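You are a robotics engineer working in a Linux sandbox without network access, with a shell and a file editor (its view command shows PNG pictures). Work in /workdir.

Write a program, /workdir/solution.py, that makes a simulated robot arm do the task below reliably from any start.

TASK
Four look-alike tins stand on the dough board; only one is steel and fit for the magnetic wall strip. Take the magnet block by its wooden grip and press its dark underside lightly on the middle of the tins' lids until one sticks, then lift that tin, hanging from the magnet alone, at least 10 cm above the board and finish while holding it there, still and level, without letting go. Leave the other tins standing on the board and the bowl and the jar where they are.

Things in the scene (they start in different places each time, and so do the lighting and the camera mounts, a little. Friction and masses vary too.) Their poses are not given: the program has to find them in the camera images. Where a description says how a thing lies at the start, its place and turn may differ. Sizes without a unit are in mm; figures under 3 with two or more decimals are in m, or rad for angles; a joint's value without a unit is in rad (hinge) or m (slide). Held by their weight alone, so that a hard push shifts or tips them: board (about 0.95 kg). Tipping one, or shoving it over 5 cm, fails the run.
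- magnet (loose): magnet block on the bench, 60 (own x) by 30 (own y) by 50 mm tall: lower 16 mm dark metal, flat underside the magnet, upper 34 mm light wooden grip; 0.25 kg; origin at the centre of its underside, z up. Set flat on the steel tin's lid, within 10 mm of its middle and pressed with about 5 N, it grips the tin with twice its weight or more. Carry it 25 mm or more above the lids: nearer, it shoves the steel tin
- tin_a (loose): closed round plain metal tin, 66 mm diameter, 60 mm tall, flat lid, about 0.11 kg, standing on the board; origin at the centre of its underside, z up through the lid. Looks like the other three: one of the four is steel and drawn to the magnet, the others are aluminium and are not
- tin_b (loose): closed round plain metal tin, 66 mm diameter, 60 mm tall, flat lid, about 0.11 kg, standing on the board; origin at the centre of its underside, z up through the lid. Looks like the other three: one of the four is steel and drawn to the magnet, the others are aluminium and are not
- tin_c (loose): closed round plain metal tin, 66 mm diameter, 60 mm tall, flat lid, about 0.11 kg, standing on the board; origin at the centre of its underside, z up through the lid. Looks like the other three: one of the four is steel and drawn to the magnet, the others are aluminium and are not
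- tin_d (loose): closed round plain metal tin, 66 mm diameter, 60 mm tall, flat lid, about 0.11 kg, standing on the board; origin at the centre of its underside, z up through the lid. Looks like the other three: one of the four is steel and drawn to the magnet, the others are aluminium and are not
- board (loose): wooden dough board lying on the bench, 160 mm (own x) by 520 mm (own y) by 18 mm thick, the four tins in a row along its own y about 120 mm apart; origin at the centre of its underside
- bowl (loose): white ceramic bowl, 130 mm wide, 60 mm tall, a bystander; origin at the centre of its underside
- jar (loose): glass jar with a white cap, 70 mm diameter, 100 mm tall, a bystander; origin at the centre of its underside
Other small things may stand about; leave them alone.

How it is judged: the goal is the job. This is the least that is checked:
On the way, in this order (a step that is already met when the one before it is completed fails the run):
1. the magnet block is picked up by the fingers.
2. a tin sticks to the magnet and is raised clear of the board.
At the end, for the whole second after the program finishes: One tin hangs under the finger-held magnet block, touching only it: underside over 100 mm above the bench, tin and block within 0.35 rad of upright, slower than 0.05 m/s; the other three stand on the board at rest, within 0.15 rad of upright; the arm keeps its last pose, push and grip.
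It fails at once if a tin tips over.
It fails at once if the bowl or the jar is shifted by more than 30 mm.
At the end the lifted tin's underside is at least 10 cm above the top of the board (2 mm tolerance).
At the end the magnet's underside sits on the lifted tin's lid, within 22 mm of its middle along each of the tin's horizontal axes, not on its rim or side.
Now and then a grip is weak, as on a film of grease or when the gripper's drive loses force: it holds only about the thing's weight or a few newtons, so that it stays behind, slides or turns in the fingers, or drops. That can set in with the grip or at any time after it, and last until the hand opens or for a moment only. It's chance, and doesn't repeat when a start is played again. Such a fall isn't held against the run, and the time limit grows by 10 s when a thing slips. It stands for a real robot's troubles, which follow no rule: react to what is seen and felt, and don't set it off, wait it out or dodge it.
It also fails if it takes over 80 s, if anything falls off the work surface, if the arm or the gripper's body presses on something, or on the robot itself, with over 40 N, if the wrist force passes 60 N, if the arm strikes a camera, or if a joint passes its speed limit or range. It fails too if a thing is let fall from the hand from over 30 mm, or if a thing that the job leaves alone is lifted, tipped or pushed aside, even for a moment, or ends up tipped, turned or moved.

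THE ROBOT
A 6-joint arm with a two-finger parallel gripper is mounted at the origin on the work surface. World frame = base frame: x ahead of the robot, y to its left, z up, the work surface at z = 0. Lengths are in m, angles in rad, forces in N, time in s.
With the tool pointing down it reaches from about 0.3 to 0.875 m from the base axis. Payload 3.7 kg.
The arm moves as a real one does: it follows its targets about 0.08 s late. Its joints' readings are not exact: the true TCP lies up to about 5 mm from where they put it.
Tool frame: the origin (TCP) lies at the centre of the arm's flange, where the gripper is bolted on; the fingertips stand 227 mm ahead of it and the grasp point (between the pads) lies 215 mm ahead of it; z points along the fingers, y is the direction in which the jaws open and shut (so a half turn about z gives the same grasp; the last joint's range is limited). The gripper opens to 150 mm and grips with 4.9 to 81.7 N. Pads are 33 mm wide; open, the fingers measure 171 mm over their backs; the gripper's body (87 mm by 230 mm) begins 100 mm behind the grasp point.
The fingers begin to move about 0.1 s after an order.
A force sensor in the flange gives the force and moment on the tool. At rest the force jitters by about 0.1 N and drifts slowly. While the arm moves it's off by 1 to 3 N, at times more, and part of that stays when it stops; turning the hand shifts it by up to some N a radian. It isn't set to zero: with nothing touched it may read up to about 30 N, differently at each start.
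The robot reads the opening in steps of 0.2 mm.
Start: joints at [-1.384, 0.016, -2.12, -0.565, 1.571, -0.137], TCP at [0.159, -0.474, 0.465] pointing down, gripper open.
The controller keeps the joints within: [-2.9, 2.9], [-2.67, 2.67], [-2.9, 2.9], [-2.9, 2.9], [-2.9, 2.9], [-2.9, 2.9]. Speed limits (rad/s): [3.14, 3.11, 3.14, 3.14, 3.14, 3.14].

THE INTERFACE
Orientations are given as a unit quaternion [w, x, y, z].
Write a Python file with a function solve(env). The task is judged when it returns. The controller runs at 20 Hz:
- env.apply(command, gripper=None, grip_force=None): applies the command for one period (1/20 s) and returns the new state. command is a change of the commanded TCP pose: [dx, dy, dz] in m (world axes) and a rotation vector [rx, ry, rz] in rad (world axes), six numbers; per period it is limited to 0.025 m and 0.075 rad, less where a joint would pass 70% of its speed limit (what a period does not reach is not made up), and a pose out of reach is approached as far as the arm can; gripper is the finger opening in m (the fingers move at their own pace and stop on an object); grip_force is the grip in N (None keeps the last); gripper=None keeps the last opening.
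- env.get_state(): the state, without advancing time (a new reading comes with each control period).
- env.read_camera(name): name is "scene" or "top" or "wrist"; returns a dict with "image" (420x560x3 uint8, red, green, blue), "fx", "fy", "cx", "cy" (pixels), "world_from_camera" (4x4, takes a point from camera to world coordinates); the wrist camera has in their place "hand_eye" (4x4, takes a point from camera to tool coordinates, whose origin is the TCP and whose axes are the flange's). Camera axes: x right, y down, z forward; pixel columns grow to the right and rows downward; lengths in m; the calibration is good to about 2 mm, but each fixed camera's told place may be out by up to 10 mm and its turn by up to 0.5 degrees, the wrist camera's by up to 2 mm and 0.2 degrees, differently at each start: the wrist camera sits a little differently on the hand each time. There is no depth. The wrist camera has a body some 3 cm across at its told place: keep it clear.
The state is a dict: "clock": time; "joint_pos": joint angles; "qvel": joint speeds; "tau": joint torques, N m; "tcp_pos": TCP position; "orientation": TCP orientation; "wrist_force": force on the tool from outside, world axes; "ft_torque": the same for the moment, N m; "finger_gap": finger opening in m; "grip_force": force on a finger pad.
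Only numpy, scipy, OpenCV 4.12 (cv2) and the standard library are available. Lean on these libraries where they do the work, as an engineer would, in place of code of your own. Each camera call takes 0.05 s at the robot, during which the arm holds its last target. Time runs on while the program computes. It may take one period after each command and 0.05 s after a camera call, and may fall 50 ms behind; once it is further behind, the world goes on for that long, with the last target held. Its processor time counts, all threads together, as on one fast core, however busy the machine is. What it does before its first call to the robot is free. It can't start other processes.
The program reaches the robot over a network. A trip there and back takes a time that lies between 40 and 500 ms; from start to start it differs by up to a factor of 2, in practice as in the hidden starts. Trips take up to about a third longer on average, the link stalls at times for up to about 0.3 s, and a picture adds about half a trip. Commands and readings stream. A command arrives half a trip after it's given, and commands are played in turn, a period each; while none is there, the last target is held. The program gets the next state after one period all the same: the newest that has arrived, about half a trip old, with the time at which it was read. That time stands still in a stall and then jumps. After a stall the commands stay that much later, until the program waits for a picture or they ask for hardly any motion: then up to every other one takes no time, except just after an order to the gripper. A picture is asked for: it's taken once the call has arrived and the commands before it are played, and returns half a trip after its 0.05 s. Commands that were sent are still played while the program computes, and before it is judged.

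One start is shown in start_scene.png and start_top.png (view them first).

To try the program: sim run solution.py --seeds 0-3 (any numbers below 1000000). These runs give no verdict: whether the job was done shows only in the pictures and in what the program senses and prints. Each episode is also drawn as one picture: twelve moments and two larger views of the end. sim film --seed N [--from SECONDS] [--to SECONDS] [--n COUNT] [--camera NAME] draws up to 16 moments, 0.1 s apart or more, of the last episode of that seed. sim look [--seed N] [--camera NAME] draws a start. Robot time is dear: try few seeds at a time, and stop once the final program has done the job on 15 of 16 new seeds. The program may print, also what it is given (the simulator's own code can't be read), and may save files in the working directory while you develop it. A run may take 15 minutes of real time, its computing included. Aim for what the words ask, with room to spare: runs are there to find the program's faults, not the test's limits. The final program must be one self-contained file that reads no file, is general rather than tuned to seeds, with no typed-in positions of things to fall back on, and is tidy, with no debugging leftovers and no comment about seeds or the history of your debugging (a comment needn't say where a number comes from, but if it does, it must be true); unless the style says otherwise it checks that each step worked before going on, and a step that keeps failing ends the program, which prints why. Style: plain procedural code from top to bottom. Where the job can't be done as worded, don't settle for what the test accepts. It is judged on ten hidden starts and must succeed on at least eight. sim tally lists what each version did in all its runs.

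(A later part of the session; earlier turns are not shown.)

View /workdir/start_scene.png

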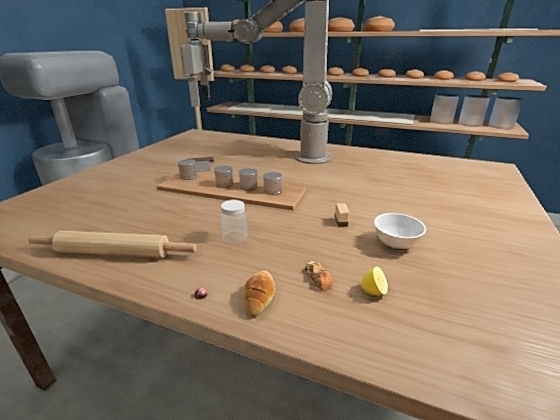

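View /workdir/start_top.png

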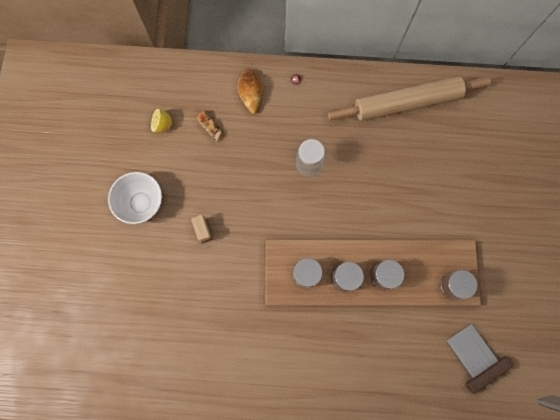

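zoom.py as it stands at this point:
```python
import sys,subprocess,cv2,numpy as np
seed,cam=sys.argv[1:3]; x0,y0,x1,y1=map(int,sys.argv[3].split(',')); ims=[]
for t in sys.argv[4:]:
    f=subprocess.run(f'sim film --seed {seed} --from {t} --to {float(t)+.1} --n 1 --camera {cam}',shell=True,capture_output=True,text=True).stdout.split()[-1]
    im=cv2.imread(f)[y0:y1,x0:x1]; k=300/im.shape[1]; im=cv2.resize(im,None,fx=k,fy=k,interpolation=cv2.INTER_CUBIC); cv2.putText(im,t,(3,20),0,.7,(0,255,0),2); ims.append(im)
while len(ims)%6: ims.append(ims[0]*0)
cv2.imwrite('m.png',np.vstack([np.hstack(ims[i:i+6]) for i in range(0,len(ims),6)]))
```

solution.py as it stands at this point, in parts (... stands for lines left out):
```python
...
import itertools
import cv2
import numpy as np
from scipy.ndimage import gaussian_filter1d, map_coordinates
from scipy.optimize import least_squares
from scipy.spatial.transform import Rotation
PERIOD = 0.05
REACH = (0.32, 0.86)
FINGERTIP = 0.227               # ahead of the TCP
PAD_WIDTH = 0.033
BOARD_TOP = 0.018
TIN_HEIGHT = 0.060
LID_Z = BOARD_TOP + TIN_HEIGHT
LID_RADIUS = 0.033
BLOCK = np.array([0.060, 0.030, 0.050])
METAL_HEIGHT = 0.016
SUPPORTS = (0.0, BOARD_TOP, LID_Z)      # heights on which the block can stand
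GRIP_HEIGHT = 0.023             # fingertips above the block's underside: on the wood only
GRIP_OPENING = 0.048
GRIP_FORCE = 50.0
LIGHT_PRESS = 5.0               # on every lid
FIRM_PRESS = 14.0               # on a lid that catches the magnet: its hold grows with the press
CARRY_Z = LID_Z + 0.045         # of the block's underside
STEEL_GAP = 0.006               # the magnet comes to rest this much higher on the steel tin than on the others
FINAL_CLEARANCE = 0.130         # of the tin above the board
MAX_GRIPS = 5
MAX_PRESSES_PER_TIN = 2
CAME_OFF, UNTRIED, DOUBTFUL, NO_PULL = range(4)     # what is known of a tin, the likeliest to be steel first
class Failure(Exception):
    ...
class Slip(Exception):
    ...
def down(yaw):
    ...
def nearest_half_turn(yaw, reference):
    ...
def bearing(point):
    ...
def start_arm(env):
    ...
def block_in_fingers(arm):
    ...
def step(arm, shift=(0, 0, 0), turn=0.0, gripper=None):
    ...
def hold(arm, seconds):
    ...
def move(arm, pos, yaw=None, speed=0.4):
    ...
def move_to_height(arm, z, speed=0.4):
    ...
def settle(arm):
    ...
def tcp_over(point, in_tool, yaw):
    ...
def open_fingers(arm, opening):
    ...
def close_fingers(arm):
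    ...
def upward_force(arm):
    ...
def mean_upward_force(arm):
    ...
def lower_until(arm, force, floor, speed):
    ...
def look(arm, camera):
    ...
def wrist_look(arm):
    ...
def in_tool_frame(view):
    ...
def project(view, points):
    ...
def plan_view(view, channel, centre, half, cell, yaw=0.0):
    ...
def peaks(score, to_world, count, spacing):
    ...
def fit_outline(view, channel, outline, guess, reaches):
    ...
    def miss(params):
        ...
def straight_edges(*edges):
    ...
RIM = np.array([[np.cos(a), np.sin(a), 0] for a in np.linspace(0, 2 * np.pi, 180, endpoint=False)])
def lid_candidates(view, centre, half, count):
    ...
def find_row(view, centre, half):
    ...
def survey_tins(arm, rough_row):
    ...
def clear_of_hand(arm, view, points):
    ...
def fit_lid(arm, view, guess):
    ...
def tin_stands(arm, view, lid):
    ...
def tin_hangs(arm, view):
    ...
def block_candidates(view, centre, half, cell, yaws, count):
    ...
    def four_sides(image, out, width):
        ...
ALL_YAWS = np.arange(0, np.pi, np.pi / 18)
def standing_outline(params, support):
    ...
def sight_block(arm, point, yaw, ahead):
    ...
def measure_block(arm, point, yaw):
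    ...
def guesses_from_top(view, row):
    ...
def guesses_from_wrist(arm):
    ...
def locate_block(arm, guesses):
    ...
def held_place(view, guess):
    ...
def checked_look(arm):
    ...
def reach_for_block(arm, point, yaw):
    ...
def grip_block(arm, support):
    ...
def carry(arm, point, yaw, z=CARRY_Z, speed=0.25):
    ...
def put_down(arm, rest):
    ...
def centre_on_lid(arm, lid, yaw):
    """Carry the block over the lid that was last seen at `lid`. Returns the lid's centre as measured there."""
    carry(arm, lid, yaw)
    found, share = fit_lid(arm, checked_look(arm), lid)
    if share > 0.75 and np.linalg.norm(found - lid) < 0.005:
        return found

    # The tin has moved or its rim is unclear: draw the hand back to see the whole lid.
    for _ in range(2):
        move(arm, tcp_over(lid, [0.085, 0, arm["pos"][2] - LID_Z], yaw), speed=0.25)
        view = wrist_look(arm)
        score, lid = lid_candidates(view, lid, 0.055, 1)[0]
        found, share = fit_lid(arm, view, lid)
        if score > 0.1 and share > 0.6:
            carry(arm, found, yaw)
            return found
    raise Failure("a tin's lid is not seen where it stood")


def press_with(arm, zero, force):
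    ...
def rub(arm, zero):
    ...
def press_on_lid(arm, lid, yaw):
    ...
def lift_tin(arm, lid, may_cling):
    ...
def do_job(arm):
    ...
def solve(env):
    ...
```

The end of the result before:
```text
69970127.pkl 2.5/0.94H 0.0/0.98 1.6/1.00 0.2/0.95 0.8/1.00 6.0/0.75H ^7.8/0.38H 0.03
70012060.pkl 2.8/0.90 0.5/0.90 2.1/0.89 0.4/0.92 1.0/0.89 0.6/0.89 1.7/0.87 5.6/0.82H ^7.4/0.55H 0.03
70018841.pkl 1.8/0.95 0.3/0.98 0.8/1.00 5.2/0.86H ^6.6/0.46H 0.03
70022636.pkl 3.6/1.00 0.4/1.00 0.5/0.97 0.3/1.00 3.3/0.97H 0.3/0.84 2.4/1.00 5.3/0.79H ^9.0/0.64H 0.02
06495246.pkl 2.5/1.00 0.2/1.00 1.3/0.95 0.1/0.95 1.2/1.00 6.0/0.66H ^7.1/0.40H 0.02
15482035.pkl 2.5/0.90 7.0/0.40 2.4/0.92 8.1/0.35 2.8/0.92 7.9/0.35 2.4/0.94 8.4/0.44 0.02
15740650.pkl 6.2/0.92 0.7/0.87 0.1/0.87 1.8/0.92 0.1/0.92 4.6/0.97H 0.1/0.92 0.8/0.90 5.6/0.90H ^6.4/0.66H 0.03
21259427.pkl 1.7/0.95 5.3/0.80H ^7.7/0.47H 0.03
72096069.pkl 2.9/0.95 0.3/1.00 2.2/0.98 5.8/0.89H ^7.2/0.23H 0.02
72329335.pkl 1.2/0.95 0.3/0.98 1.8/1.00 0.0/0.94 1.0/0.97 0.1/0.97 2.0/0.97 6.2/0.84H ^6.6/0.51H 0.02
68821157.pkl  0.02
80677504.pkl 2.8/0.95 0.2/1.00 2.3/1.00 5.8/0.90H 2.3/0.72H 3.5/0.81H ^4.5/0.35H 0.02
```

```bash
cd /workdir; sed -i 's/share > 0.75 and np.linalg.norm(found - lid) < 0.005/share > 0.75 and np.linalg.norm(found - lid) < 0.008/' solution.py; wc -l solution.py; sed -n '1,50p;335,700p' solution.py
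```

```text
674 solution.py
"""Find the steel tin with the magnet block and hold it up.

The top camera finds the tins and the block roughly, the wrist camera measures them closely. The block is pressed
on one lid after another; after each press the wrist camera tells whether the tin came up with it. A block that
slips in the fingers is put down, or found where it fell, and gripped again.
"""
import itertools

import cv2
import numpy as np
from scipy.ndimage import gaussian_filter1d, map_coordinates
from scipy.optimize import least_squares
from scipy.spatial.transform import Rotation

PERIOD = 0.05
REACH = (0.32, 0.86)
FINGERTIP = 0.227               # ahead of the TCP
PAD_WIDTH = 0.033

BOARD_TOP = 0.018
TIN_HEIGHT = 0.060
LID_Z = BOARD_TOP + TIN_HEIGHT
LID_RADIUS = 0.033
BLOCK = np.array([0.060, 0.030, 0.050])
METAL_HEIGHT = 0.016
SUPPORTS = (0.0, BOARD_TOP, LID_Z)      # heights on which the block can stand

GRIP_HEIGHT = 0.023             # fingertips above the block's underside: on the wood only
GRIP_OPENING = 0.048
GRIP_FORCE = 50.0
LIGHT_PRESS = 5.0               # on every lid
FIRM_PRESS = 14.0               # on a lid that catches the magnet: its hold grows with the press
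CARRY_Z = LID_Z + 0.045         # of the block's underside
STEEL_GAP = 0.006               # the magnet comes to rest this much higher on the steel tin than on the others
FINAL_CLEARANCE = 0.130         # of the tin above the board
MAX_GRIPS = 5
MAX_PRESSES_PER_TIN = 2
CAME_OFF, UNTRIED, DOUBTFUL, NO_PULL = range(4)     # what is known of a tin, the likeliest to be steel first


class Failure(Exception):
    """The job cannot go on."""


class Slip(Exception):
    """The block has moved in the fingers or has left them."""


# ---------------------------------------------------------------- motion

    centre = (view["tool"] @ [*arm["held"], 1])[:3] - [0, 0, STEEL_GAP]
    rim = RIM[clear_of_hand(arm, view, centre + LID_RADIUS * RIM)]
    pixels = project(view, centre + np.array([LID_RADIUS - 0.002, LID_RADIUS + 0.003])[:, None, None] * rim)
    inside, outside = map_coordinates(view["grey"], [pixels[..., 1], pixels[..., 0]], order=1)
    sideways = rim @ view["tool"][:3, 1]
    sides = [(inside - outside)[side] for side in (sideways > 0.6, sideways < -0.6)]
    contrasts = [np.median(side) for side in sides if len(side)]
    return bool(contrasts) and min(contrasts) > 0.12


# ---------------------------------------------------------------- the block

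def block_candidates(view, centre, half, cell, yaws, count):
    """Places about `centre` that look like the block, a light wooden oblong with a dark foot: (score, point, yaw)."""
    a, b = np.round(BLOCK[:2] / 2 / cell).astype(int)
    margin = round(0.0035 / cell)
    top, foot = np.add(centre, [0, 0, BLOCK[2]]), np.add(centre, [0, 0, METAL_HEIGHT / 2])
    wood = np.median(plan_view(view, "grey", top, half, 4 * cell)[0])

    def four_sides(image, out, width):
        ends, sides = cv2.blur(image, (width, 2 * b - 1)), cv2.blur(image, (2 * a - 1, width))
        return np.array([np.roll(ends, a + out, 1), np.roll(ends, -a - out, 1),
                         np.roll(sides, b + out, 0), np.roll(sides, -b - out, 0)])

    found = []
    for yaw in yaws:
        light = plan_view(view, "light", top, half, cell, yaw)[0]
        colour = cv2.blur(plan_view(view, "grey", top, half, cell, yaw)[0], (2 * a - 1, 2 * b - 1))
        base, to_world = plan_view(view, "light", foot, half, cell, yaw)
        inside = four_sides(light, -margin, 3)
        contrast = np.clip(inside - four_sides(light, margin, 3), -0.2, 0.3)
        darkness = np.clip(inside.mean(axis=0) - four_sides(base, 0, 1).min(axis=0), 0, 1)
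        score = (contrast.mean(axis=0) + contrast.min(axis=0) + 0.5 * darkness
                 - inside.std(axis=0) - np.maximum(abs(colour - wood) - 0.1, 0))
        found += [(value, np.array([*point[:2], centre[2]]), yaw) for value, point in peaks(score, to_world, count, a)]
    best = []
    for candidate in sorted(found, key=lambda c: -c[0]):
        if all(np.linalg.norm(candidate[1] - other[1]) > 0.04 for other in best):
            best.append(candidate)
    return best[:count]


ALL_YAWS = np.arange(0, np.pi, np.pi / 18)


def standing_outline(params, support):
    """The edges of a block at x, y, yaw that a camera above it, off to its own +y side, sees best."""
    x, y, z = BLOCK[0] / 2 - 0.0005, BLOCK[1] / 2, BLOCK[2] - 0.001
    points, directions = straight_edges(
        ([x, -0.011, z], [x, 0.011, z], [1, 0, 0]),
        ([-x, -0.011, z], [-x, 0.011, z], [-1, 0, 0]),
        ([-0.025, -y, z], [0.025, -y, z], [0, -1, 0]),
        ([-0.025, y, METAL_HEIGHT], [0.025, y, METAL_HEIGHT], [0, 1, 0]))
    c, s = np.cos(params[2]), np.sin(params[2])
    turn = np.array([[c, s, 0], [-s, c, 0], [0, 0, 1]])
    return points @ turn + [*params[:2], support], directions @ turn


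def sight_block(arm, point, yaw, ahead):
    """Fit the block, taken to stand at the height of `point`, in one close picture from `ahead` along its length.

    Returns its x, y and yaw, the share of its outline that was found, and the camera's place.
    """
    move(arm, tcp_over(point, [0.065 - ahead, 0.06, 0.375], yaw), yaw)
    view = wrist_look(arm)
    fits = [fit_outline(view, "light", lambda p: standing_outline(p, point[2]), [*place[:2], turn], (4, 3, 2))
            for _, place, turn in block_candidates(view, point, 0.08, 0.001, yaw + np.linspace(-0.4, 0.4, 9), 2)]
    return *max(fits, key=lambda fit: fit[1]), view["eye"]


def measure_block(arm, point, yaw):
    """Measure a supposed block from two places. Returns its underside's centre and its yaw, or None."""
    for _ in range(2):
        yaw = nearest_half_turn(yaw, bearing(point))
        first, first_share, first_eye = sight_block(arm, point, yaw, 0.02)
        if first_share < 0.4:
            return None
        point, yaw = np.array([*first[:2], point[2]]), first[2]
        second, second_share, second_eye = sight_block(arm, point, yaw, -0.025)

        # The two rays through the middle of the block's top meet at its true height.
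        top = point[2] + BLOCK[2]
        rays = np.array([[*first[:2], top] - first_eye, [*second[:2], top] - second_eye])
        lengths = np.linalg.lstsq(np.c_[rays[0], -rays[1]], second_eye - first_eye, rcond=None)[0]
        height = second_eye[2] + lengths[1] * rays[1, 2] - BLOCK[2] - arm["height_error"]
        support = min(SUPPORTS, key=lambda z: abs(z - height))
        upright = -0.016 < height - support < 0.02      # on its side it would seem 20 mm or more too low
        if min(first_share, second_share) > 0.55 and support == point[2] and upright:
            if support == 0:
                arm["height_error"] += height
            return np.array([*(first[:2] + second[:2]) / 2, support]), (first[2] + second[2]) / 2
        point = np.array([*second[:2], support])
    return None


def guesses_from_top(view, row):
    """Where the top camera sees the block on the bench, best first: (point, yaw)."""
    found = block_candidates(view, [0.3, 0, 0], 0.7, 0.002, ALL_YAWS, 6)
    return [(point, yaw) for _, point, yaw in found if np.linalg.norm(row[:, :2] - point[:2], axis=1).min() > 0.08][:3]


def guesses_from_wrist(arm):
    """Where the wrist camera sees the block below the hand, on the bench, the board or a tin, best first."""
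    near = arm["state"]["tcp_pos"]
    move_to_height(arm, 0.45)
    move(arm, tcp_over([*near[:2], 0], [0.085, 0.06, 0.45], arm["yaw"]))
    view = wrist_look(arm)
    found = [candidate for support in SUPPORTS
             for candidate in block_candidates(view, [*near[:2], support], 0.17, 0.0015, ALL_YAWS, 2)]
    found.sort(key=lambda c: 1.5 * np.linalg.norm((c[1] - near)[:2]) - c[0])
    return [(point, yaw) for _, point, yaw in found[:3]]


def locate_block(arm, guesses):
    for point, yaw in guesses:
        measured = measure_block(arm, point, yaw)
        if measured is not None:
            return measured
    raise Failure("the magnet block is not seen standing upright anywhere")


def held_place(view, guess):
    """Where the wrist picture shows the underside of the held block, in the tool frame, at the depth of `guess`."""
    x, y, z = BLOCK[0] / 2, BLOCK[1] / 2 - 0.0006, BLOCK[2]     # the wood's edges are rounded
    points, directions = straight_edges(
        ([-0.018, y, -z], [0.025, y, -z], [0, 1, 0]),
        ([-0.018, -y, -z], [0.025, -y, -z], [0, -1, 0]),
        ([x, -0.011, -METAL_HEIGHT], [x, 0.011, -METAL_HEIGHT], [1, 0, 0]))
    place, share = fit_outline(in_tool_frame(view), "light", lambda p: (points + [*p, guess[2]], directions),
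                               guess[:2], (6, 4, 3))
    return np.array([*place, guess[2]]), share


def checked_look(arm):
    """A wrist picture, having made sure from it that the block still sits in the fingers as it was gripped."""
    view = wrist_look(arm)
    place, share = held_place(view, arm["held"])
    if share < 0.4 or np.any(abs(place - arm["held"])[:2] > [0.001, 0.002]):
        raise Slip("the block moved in the fingers")
    return view


def reach_for_block(arm, point, yaw):
    """Bring the open fingers down on either side of the block's wooden grip."""
    grip = tcp_over(point + [0, 0, GRIP_HEIGHT], [0, 0, FINGERTIP], yaw)
    step(arm, gripper=GRIP_OPENING)
    move(arm, [*grip[:2], arm["pos"][2]], yaw)
    move_to_height(arm, grip[2] + 0.04)
    settle(arm)
    limit = mean_upward_force(arm) + 8
    blocked = lower_until(arm, limit, grip[2], 0.04)
    hold(arm, 0.25)
    if blocked or upward_force(arm) > limit:
        raise Slip("the fingers met something on the way down")


def grip_block(arm, support):
    """Close on the block that stands between the fingers, and note where it sits in them."""
    grip_z = support + GRIP_HEIGHT + FINGERTIP
    if abs(arm["pos"][2] - grip_z) > 0.0005:
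        move_to_height(arm, grip_z, 0.05)
    settle(arm)
    if not close_fingers(arm):
        raise Slip("the fingers did not close on the block")
    view = look(arm, "wrist")
    place, share = held_place(view, [0, 0, view["tool"][2, 3] - support])
    if share < 0.4 or np.linalg.norm(place[:2]) > 0.008:
        raise Slip("the block does not sit squarely in the fingers")
    arm["held"], arm["firm"] = place, True


def carry(arm, point, yaw, z=CARRY_Z, speed=0.25):
    """Bring the block's underside over `point`, at height `z`."""
    move(arm, tcp_over([*point[:2], z], arm["held"], yaw), yaw, speed)


def put_down(arm, rest):
    """Stand a badly gripped block on `rest`, gently, since it may hang lower than it was gripped.

    Returns whether it stayed between the fingers.
    """
    arm["firm"] = False
    on_rest = tcp_over(rest, arm["held"], arm["yaw"])
    try:
        if np.linalg.norm((on_rest - arm["pos"])[:2]) > 0.005:
            move_to_height(arm, max(arm["pos"][2], CARRY_Z + arm["held"][2]), 0.1)
            move(arm, [*on_rest[:2], arm["pos"][2]], speed=0.25)
        move_to_height(arm, min(arm["pos"][2], on_rest[2] + 0.034), 0.12)
        hold(arm, 0.4)
        lower_until(arm, mean_upward_force(arm) + 2, on_rest[2] - 0.001, 0.01)
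        hold(arm, 0.3)
    except Slip:
        return False
    return True


# ---------------------------------------------------------------- pressing

def centre_on_lid(arm, lid, yaw):
    """Carry the block over the lid that was last seen at `lid`. Returns the lid's centre as measured there."""
    carry(arm, lid, yaw)
    found, share = fit_lid(arm, checked_look(arm), lid)
    if share > 0.75 and np.linalg.norm(found - lid) < 0.008:
        return found

    # The tin has moved or its rim is unclear: draw the hand back to see the whole lid.
    for _ in range(2):
        move(arm, tcp_over(lid, [0.085, 0, arm["pos"][2] - LID_Z], yaw), speed=0.25)
        view = wrist_look(arm)
        score, lid = lid_candidates(view, lid, 0.055, 1)[0]
        found, share = fit_lid(arm, view, lid)
        if score > 0.1 and share > 0.6:
            carry(arm, found, yaw)
            return found
    raise Failure("a tin's lid is not seen where it stood")


def press_with(arm, zero, force):
    """Creep down until the block presses with about `force`, stopping early to allow for the link's delay."""
    floor = LID_Z + arm["held"][2] - 0.012
    stop = zero + force - 3.0
    while upward_force(arm) < zero + force - 1.0:
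        if not lower_until(arm, stop, floor, 0.002):
            raise Slip("the block gave way in the fingers or met no lid")
        hold(arm, 0.3)
        stop = upward_force(arm) + 0.5


def rub(arm, zero):
    """Move the block in a small spiral under a light push, so that a tin caught off centre slides to the middle."""
    phase = np.linspace(0, 1, 61)
    spiral = 0.0025 * np.sin(np.pi * phase) * np.exp(6j * np.pi * phase)
    for shift in np.diff(spiral):
        excess = upward_force(arm) - zero - LIGHT_PRESS
        step(arm, [shift.real, shift.imag, np.clip(2e-5 * excess, -1e-4, 5e-5)])
    hold(arm, 0.3)


def press_on_lid(arm, lid, yaw):
    """Lower the block on the lid's middle and press. Returns whether the lid caught the magnet, as steel does."""
    on_lid = LID_Z + arm["held"][2]
    carry(arm, lid, yaw, LID_Z + 0.028)
    carry(arm, lid, yaw, LID_Z + 0.015, 0.04)
    settle(arm)
    zero = mean_upward_force(arm)
    if lower_until(arm, zero + 2, on_lid + 0.001, 0.005):
        hold(arm, 0.3)
    press_with(arm, zero, LIGHT_PRESS)
    height = arm["state"]["tcp_pos"][2] - on_lid
    if height < STEEL_GAP / 2:
        return False
    if height > STEEL_GAP + 0.0015:
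        rub(arm, zero)
    press_with(arm, zero, FIRM_PRESS)
    return True


def lift_tin(arm, lid, may_cling):
    """Lift the block off the lid and, unless the tin plainly stays behind, on to the final height.

    Only from there can a hanging tin be told for sure. Returns what the tin does: "stands", "hangs" or "came off".
    """
    move_to_height(arm, CARRY_Z + arm["held"][2], 0.07)
    view = checked_look(arm)
    if not may_cling and tin_stands(arm, view, lid):
        return "stands"
    move_to_height(arm, LID_Z + STEEL_GAP + FINAL_CLEARANCE + arm["held"][2], 0.08)
    view = checked_look(arm)
    if tin_hangs(arm, view):
        step(arm)       # feels the grip once more
        return "hangs"
    return "stands" if tin_stands(arm, view, lid) else "came off"


# ---------------------------------------------------------------- the job

def do_job(arm):
    top = look(arm, "top")
    rough_row = find_row(top, [0.3, 0], 0.65)
    if rough_row is None:
        raise Failure("the top camera does not see four tins in a row")
    guesses = guesses_from_top(top, rough_row)
    lids, row_yaw = survey_tins(arm, rough_row)
    camera_error = lids.mean(axis=0) - rough_row.mean(axis=0)
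    guesses = [(point + camera_error, yaw) for point, yaw in guesses]

    if np.linalg.norm(lids[-1] - guesses[0][0]) < np.linalg.norm(lids[0] - guesses[0][0]):
        lids = lids[::-1]
    signs, presses = [UNTRIED] * len(lids), [0] * len(lids)
    between_fingers = False

    for _ in range(MAX_GRIPS):
        try:
            # Grip the block; `rest` is where it can be put down again.
            if not between_fingers:
                rest, yaw = locate_block(arm, guesses or guesses_from_wrist(arm))
                guesses = None
                reach_for_block(arm, rest, yaw)
            grip_block(arm, rest[2])

            if rest[2] == LID_Z:
                # It stands on a tin, which may already cling to it: make sure of the hold before lifting.
                tin = np.linalg.norm(lids - rest, axis=1).argmin()
                press_with(arm, mean_upward_force(arm), FIRM_PRESS)
                outcome = lift_tin(arm, lids[tin], may_cling=signs[tin] != NO_PULL)
                if outcome == "hangs":
                    return
                signs[tin] = CAME_OFF if outcome == "came off" else max(signs[tin], DOUBTFUL)
            else:
                move_to_height(arm, CARRY_Z + arm["held"][2], 0.15)
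                checked_look(arm)

            # Try the tins, the likeliest first.
            while min(presses) < MAX_PRESSES_PER_TIN:
                tin = min((i for i in range(len(lids)) if presses[i] < MAX_PRESSES_PER_TIN),
                          key=lambda i: (signs[i], presses[i]))
                rest = lids[tin] = centre_on_lid(arm, lids[tin], row_yaw)
                caught = press_on_lid(arm, rest, row_yaw)
                outcome = lift_tin(arm, rest, may_cling=caught)
                print(f"tin {tin + 1} {outcome}")
                if outcome == "hangs":
                    return
                signs[tin] = CAME_OFF if outcome == "came off" else DOUBTFUL if caught else NO_PULL
                presses[tin] += 1
            raise Failure("none of the tins sticks to the magnet")

        except Slip as slip:
            print(f"{slip}: gripping the block again")
            between_fingers = arm["held"] is not None and block_in_fingers(arm) and put_down(arm, rest)
            open_fingers(arm, GRIP_OPENING)
    raise Failure(f"the block could not be kept in the fingers in {MAX_GRIPS} grips")


def solve(env):
    cv2.setNumThreads(1)
    try:
        do_job(start_arm(env))
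        print("done: the steel tin hangs from the magnet")
    except Failure as failure:
        print(f"stopped: {failure}")
```

```bash
cd /workdir; python3 - <<'E'
s=open('solution.py').read()
a='''    guesses = guesses_from_top(top, rough_row)
'''
s=s.replace(a,a+'''    if not guesses:
        raise Failure("the top camera does not see the magnet block")
''')
s=s.replace('''

ALL_YAWS = np.arange(0, np.pi, np.pi / 18)
''','')
s=s.replace('''

def standing_outline''','''
def standing_outline''') if '\n\n\n\ndef standing_outline' in s else s
s=s.replace('''the block

def block_candidates''','''the block

ALL_YAWS = np.arange(0, np.pi, np.pi / 18)


def block_candidates''')
open('solution.py','w').write(s)
E
grep -n -B4 "^def standing_outline" solution.py; sim run solution.py --seeds 200-207
```

```text
376-            best.append(candidate)
377-    return best[:count]
378-
379-
380:def standing_outline(params, support):
seed 200: ran (55.38 s, 0.66 s of it while the program computed)
  peaks (forces smoothed over 0.04 s; joint_speed as a share of its limit): {'wrist_N': 12.4, 'joint_speed': 0.34}
  printed:
    tin 1 stands
    tin 2 stands
    tin 3 stands
    tin 4 hangs
    done: the steel tin hangs from the magnet
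seed 201: ran (57.08 s, 0.61 s of it while the program computed)
  peaks (forces smoothed over 0.04 s; joint_speed as a share of its limit): {'wrist_N': 11.02, 'joint_speed': 0.3}
  printed:
    tin 1 stands
    tin 2 stands
    tin 3 stands
    tin 4 hangs
    done: the steel tin hangs from the magnet
seed 202: ran (45.04 s, 0.68 s of it while the program computed)
  peaks (forces smoothed over 0.04 s; joint_speed as a share of its limit): {'wrist_N': 12.87, 'joint_speed': 0.32}
  printed:
    tin 1 stands
    tin 2 stands
    tin 3 hangs
    done: the steel tin hangs from the magnet
seed 203: ran (36.48 s, 0.64 s of it while the program computed)
  peaks (forces smoothed over 0.04 s; joint_speed as a share of its limit): {'wrist_N': 12.51, 'joint_speed': 0.27}
  printed:
    tin 1 stands
    tin 2 hangs
    done: the steel tin hangs from the magnet
seed 204: ran (26.27 s, 0.57 s of it while the program computed)
  peaks (forces smoothed over 0.04 s; joint_speed as a share of its limit): {'wrist_N': 11.01, 'joint_speed': 0.29}
  printed:
    tin 1 hangs
    done: the steel tin hangs from the magnet
seed 205: ran (36.33 s, 0.62 s of it while the program computed)
  peaks (forces smoothed over 0.04 s; joint_speed as a share of its limit): {'wrist_N': 12.82, 'joint_speed': 0.3}
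  printed:
    tin 1 stands
    tin 2 hangs
    done: the steel tin hangs from the magnet
seed 206: ran (59.23 s, 0.64 s of it while the program computed)
  peaks (forces smoothed over 0.04 s; joint_speed as a share of its limit): {'wrist_N': 12.97, 'joint_speed': 0.3}
  printed:
    the grip lost its force: gripping the block again
    tin 1 stands
    tin 2 stands
    tin 3 stands
    tin 4 hangs
    done: the steel tin hangs from the magnet
seed 207: ran (46.25 s, 0.6 s of it while the program computed)
  peaks (forces smoothed over 0.04 s; joint_speed as a share of its limit): {'wrist_N': 11.11, 'joint_speed': 0.3}
  printed:
    tin 1 stands
    tin 2 stands
    tin 3 hangs
    done: the steel tin hangs from the magnet
seed 200 drawn, picture: /workdir/pics/film_37_200.png
seed 201 drawn, picture: /workdir/pics/film_37_201.png
seed 202 drawn, picture: /workdir/pics/film_37_202.png
seed 203 drawn, picture: /workdir/pics/film_37_203.png
seed 204 drawn, picture: /workdir/pics/film_37_204.png
seed 205 drawn, picture: /workdir/pics/film_37_205.png
seed 206 drawn, picture: /workdir/pics/film_37_206.png
seed 207 drawn, picture: /workdir/pics/film_37_207.png
8 run
```

```bash
cd /workdir; sim run solution.py --seeds 208-215 | grep -v -e stands -e drawn; cat > ends.py <<'E'
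import sys,glob,cv2,numpy as np
ims=[]
for s in range(int(sys.argv[1]),int(sys.argv[2])+1):
    im=cv2.imread(sorted(glob.glob(f'pics/film_*_{s}.png'))[-1])
    a=cv2.resize(im[450:610,950:1160],(315,240),interpolation=cv2.INTER_CUBIC); b=cv2.resize(im[800:1000,230:430],(160,240)); 
    t=np.hstack([a,cv2.resize(im[780:1020,250:410],(160,240))]); cv2.putText(t,str(s),(5,230),0,.8,(0,255,0),2); ims.append(t)
cv2.imwrite('m.png',np.vstack([np.hstack(ims[i:i+4]) for i in range(0,len(ims),4)]))
E
python3 ends.py 200 215
```

View /workdir/m.png

```text
seed 208: ran (45.53 s, 0.67 s of it while the program computed)
  peaks (forces smoothed over 0.04 s; joint_speed as a share of its limit): {'wrist_N': 13.99, 'joint_speed': 0.28}
  printed:
    tin 3 hangs
    done: the steel tin hangs from the magnet
seed 209: ran (37.58 s, 0.62 s of it while the program computed)
  peaks (forces smoothed over 0.04 s; joint_speed as a share of its limit): {'wrist_N': 11.79, 'joint_speed': 0.3}
  printed:
    tin 2 hangs
    done: the steel tin hangs from the magnet
seed 210: ran (55.15 s, 0.62 s of it while the program computed)
  peaks (forces smoothed over 0.04 s; joint_speed as a share of its limit): {'wrist_N': 13.55, 'joint_speed': 0.29}
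  printed:
    tin 4 hangs
    done: the steel tin hangs from the magnet
seed 211: ran (28.72 s, 0.67 s of it while the program computed)
  peaks (forces smoothed over 0.04 s; joint_speed as a share of its limit): {'wrist_N': 11.12, 'joint_speed': 0.31}
  printed:
    tin 1 hangs
    done: the steel tin hangs from the magnet
seed 212: ran (48.43 s, 0.62 s of it while the program computed)
  peaks (forces smoothed over 0.04 s; joint_speed as a share of its limit): {'wrist_N': 12.4, 'joint_speed': 0.35}
  printed:
    tin 3 hangs
    done: the steel tin hangs from the magnet
seed 213: ran (31.5 s, 0.57 s of it while the program computed)
  peaks (forces smoothed over 0.04 s; joint_speed as a share of its limit): {'wrist_N': 13.44, 'joint_speed': 0.3}
  printed:
    the grip lost its force: gripping the block again
    tin 1 hangs
    done: the steel tin hangs from the magnet
seed 214: ran (55.31 s, 0.57 s of it while the program computed)
  peaks (forces smoothed over 0.04 s; joint_speed as a share of its limit): {'wrist_N': 17.58, 'joint_speed': 0.55}
  printed:
    the grip lost its force: gripping the block again
    the block moved in the fingers: gripping the block again
    done: the steel tin hangs from the magnet
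seed 215: ran (27.95 s, 0.58 s of it while the program computed)
  peaks (forces smoothed over 0.04 s; joint_speed as a share of its limit): {'wrist_N': 12.09, 'joint_speed': 0.27}
  printed:
    tin 1 hangs
    done: the steel tin hangs from the magnet
8 run
```

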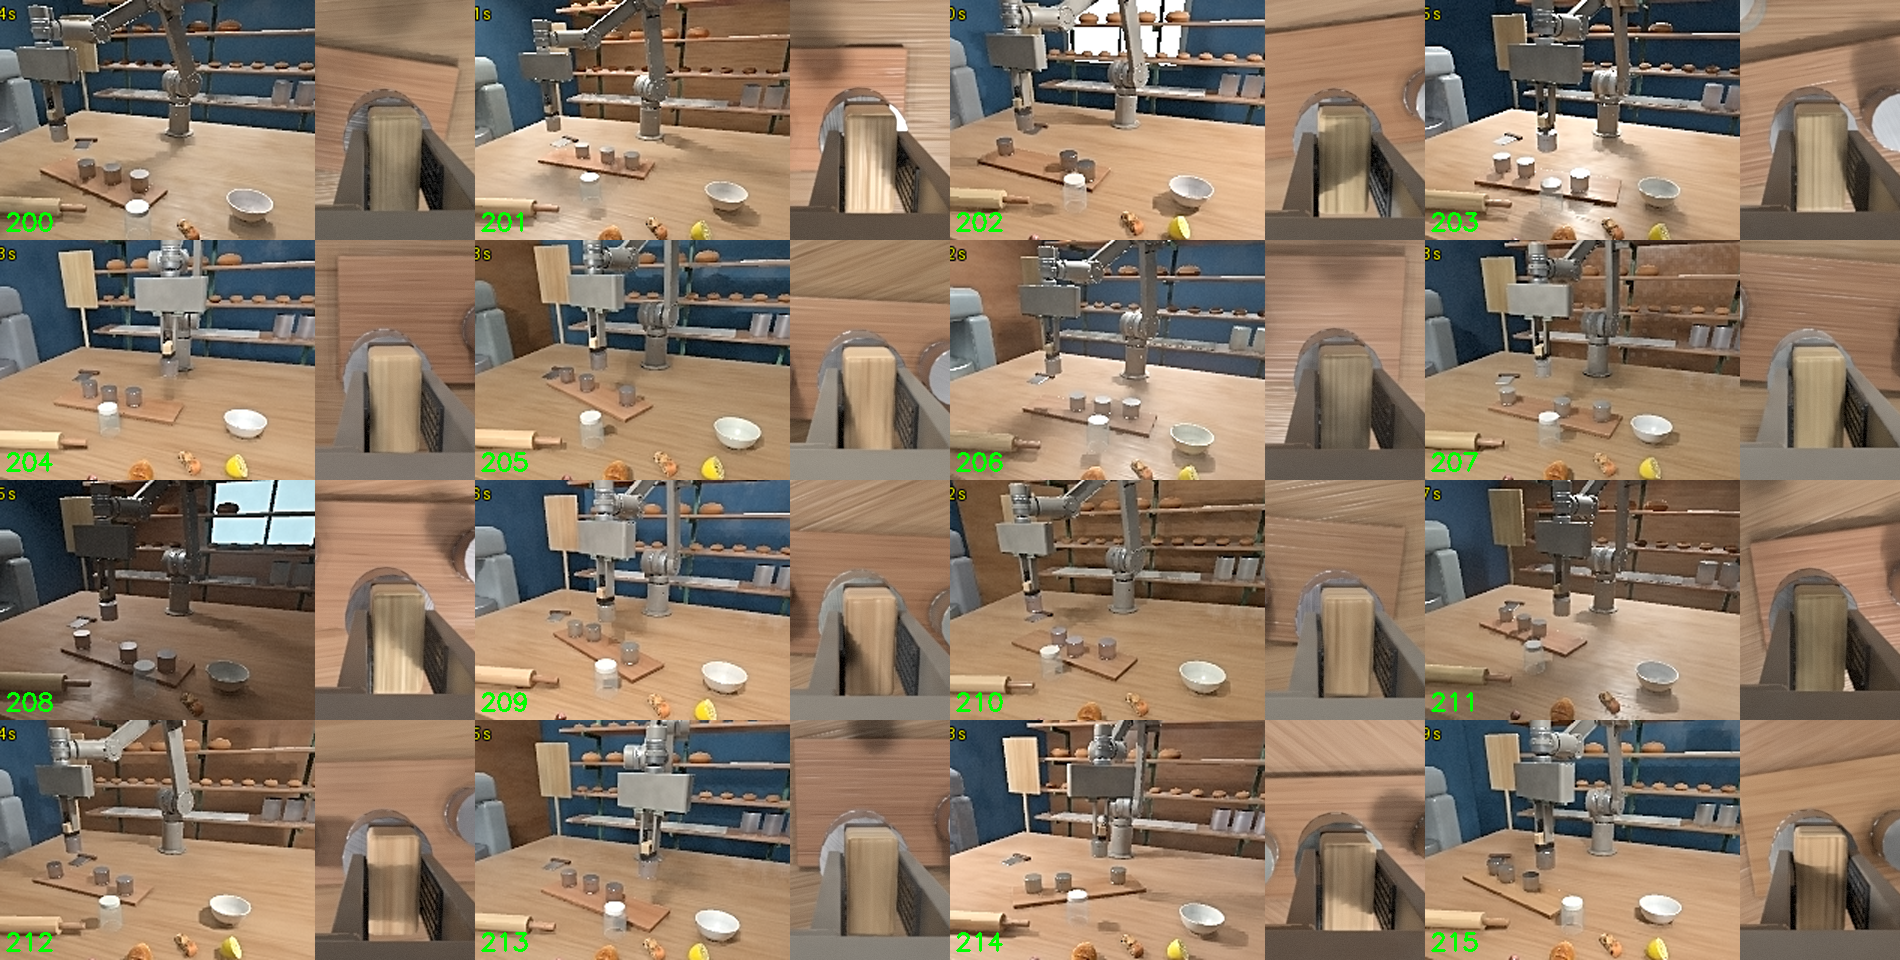

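```bash
cd /workdir; python3 zoom.py 214 wrist 250,160,400,340 12 16 20 24 28 31 34 36 37 38 39 40 41 42 44 47 51 54; sim tally
```

View /workdir/m.png

```text
versions 1-2: 3 runs
version 3, exp.py: 2 runs, on seeds 1-2; peak wrist force 13 N, highest fall 0 mm, largest shift of a thing to be left alone 0 mm
version 4, exp2.py: 1 runs, on seeds 1; peak wrist force 10 N, highest fall 0 mm, largest shift of a thing to be left alone 0 mm
version 5, dev.py: 4 runs, on seeds 1-4; peak wrist force 12 N, highest fall 20 mm, largest shift of a thing to be left alone 0 mm
version 6, dev.py: 1 runs, on seeds 2; peak wrist force 30 N, highest fall 1 mm, largest shift of a thing to be left alone 0 mm
version 7, dev.py: 2 runs, on seeds 2,4; peak wrist force 13 N, highest fall 16 mm, largest shift of a thing to be left alone 0 mm
version 8, dev.py: 4 runs, on seeds 2-5; peak wrist force 14 N, highest fall 0 mm, largest shift of a thing to be left alone 0 mm
version 9, inj_a.py: 1 runs, on seeds 4; peak wrist force 33 N, highest fall 76 mm, largest shift of a thing to be left alone 0 mm
version 10, inj_b.py: 1 runs, on seeds 4; peak wrist force 9 N, highest fall 31 mm, largest shift of a thing to be left alone 0 mm
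version 11, inj_c.py: 1 runs, on seeds 4; peak wrist force 15 N, highest fall 74 mm, largest shift of a thing to be left alone 0 mm
version 12, inj_d.py: 1 runs, on seeds 4; peak wrist force 17 N, highest fall 1 mm, largest shift of a thing to be left alone 0 mm
version 13, dev.py: 8 runs, on seeds 100-107; peak wrist force 13 N, highest fall 0 mm, largest shift of a thing to be left alone 0 mm
version 14, solution.py as it stands: 16 runs, on seeds 200-215; peak wrist force 18 N, highest fall 1 mm, largest shift of a thing to be left alone 0 mm
```

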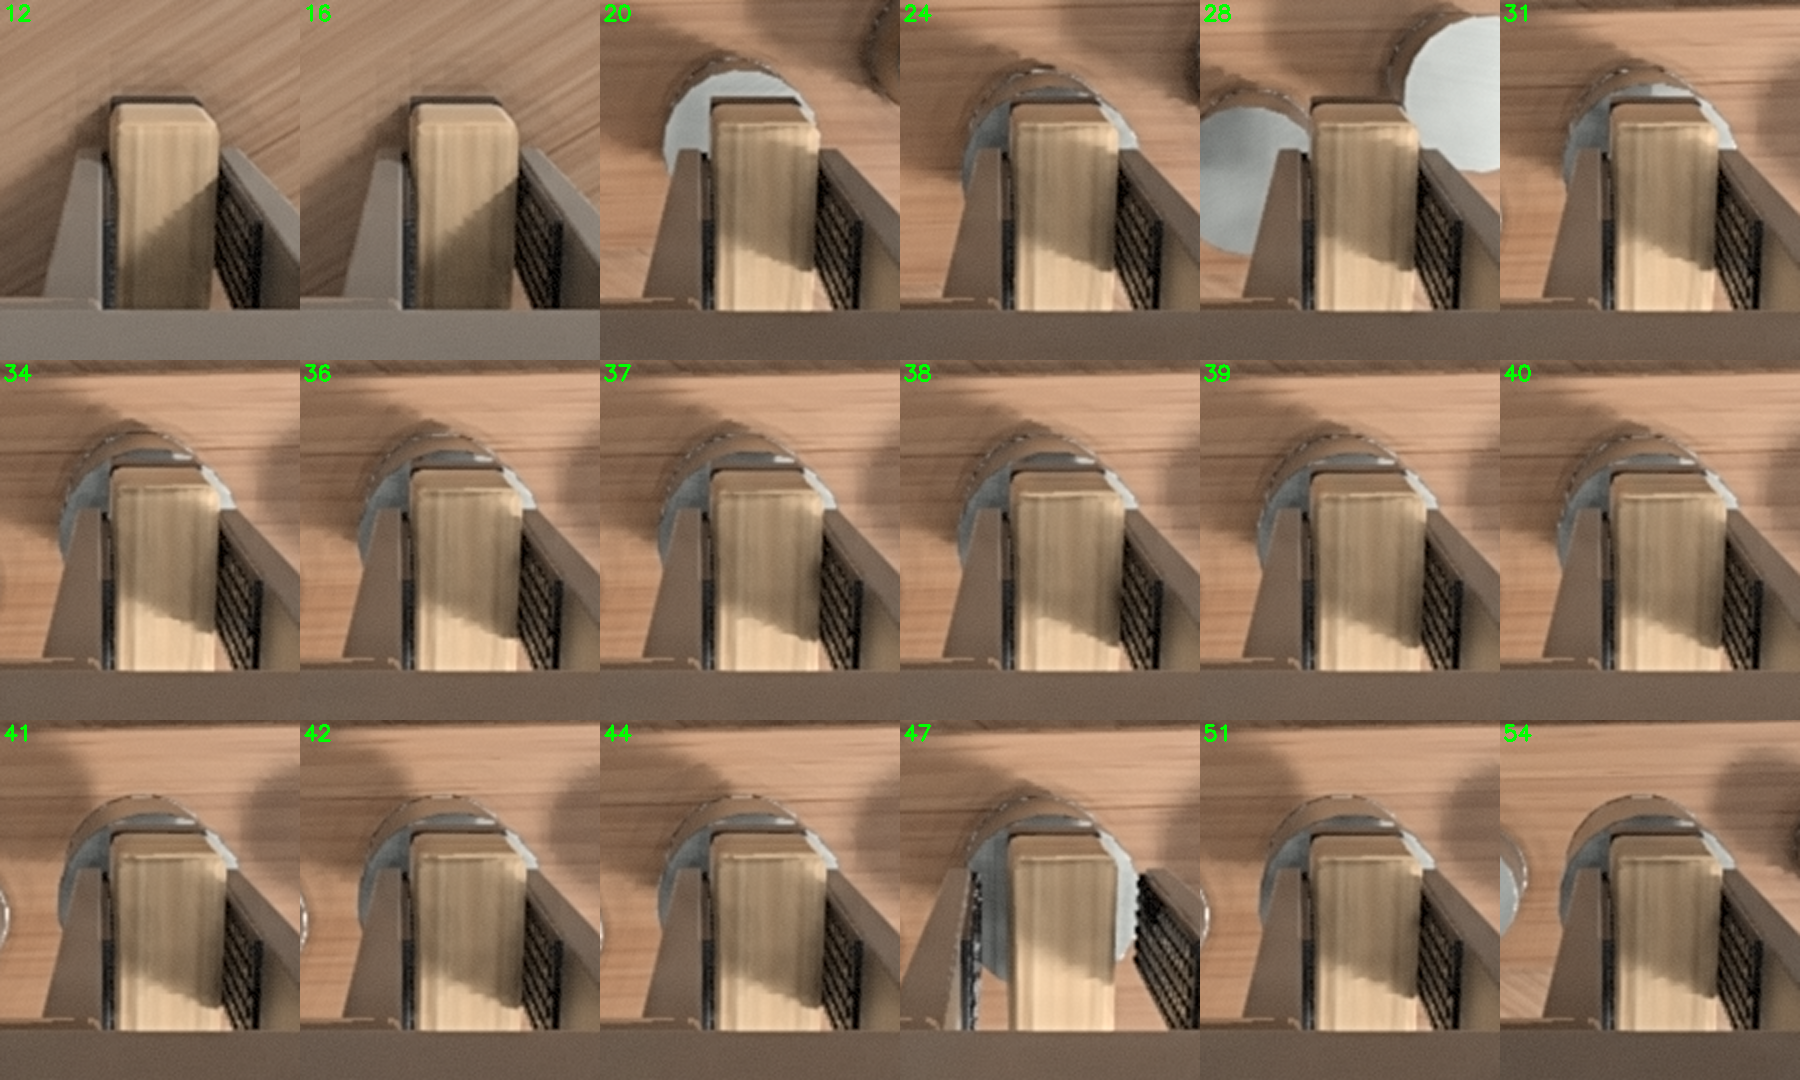

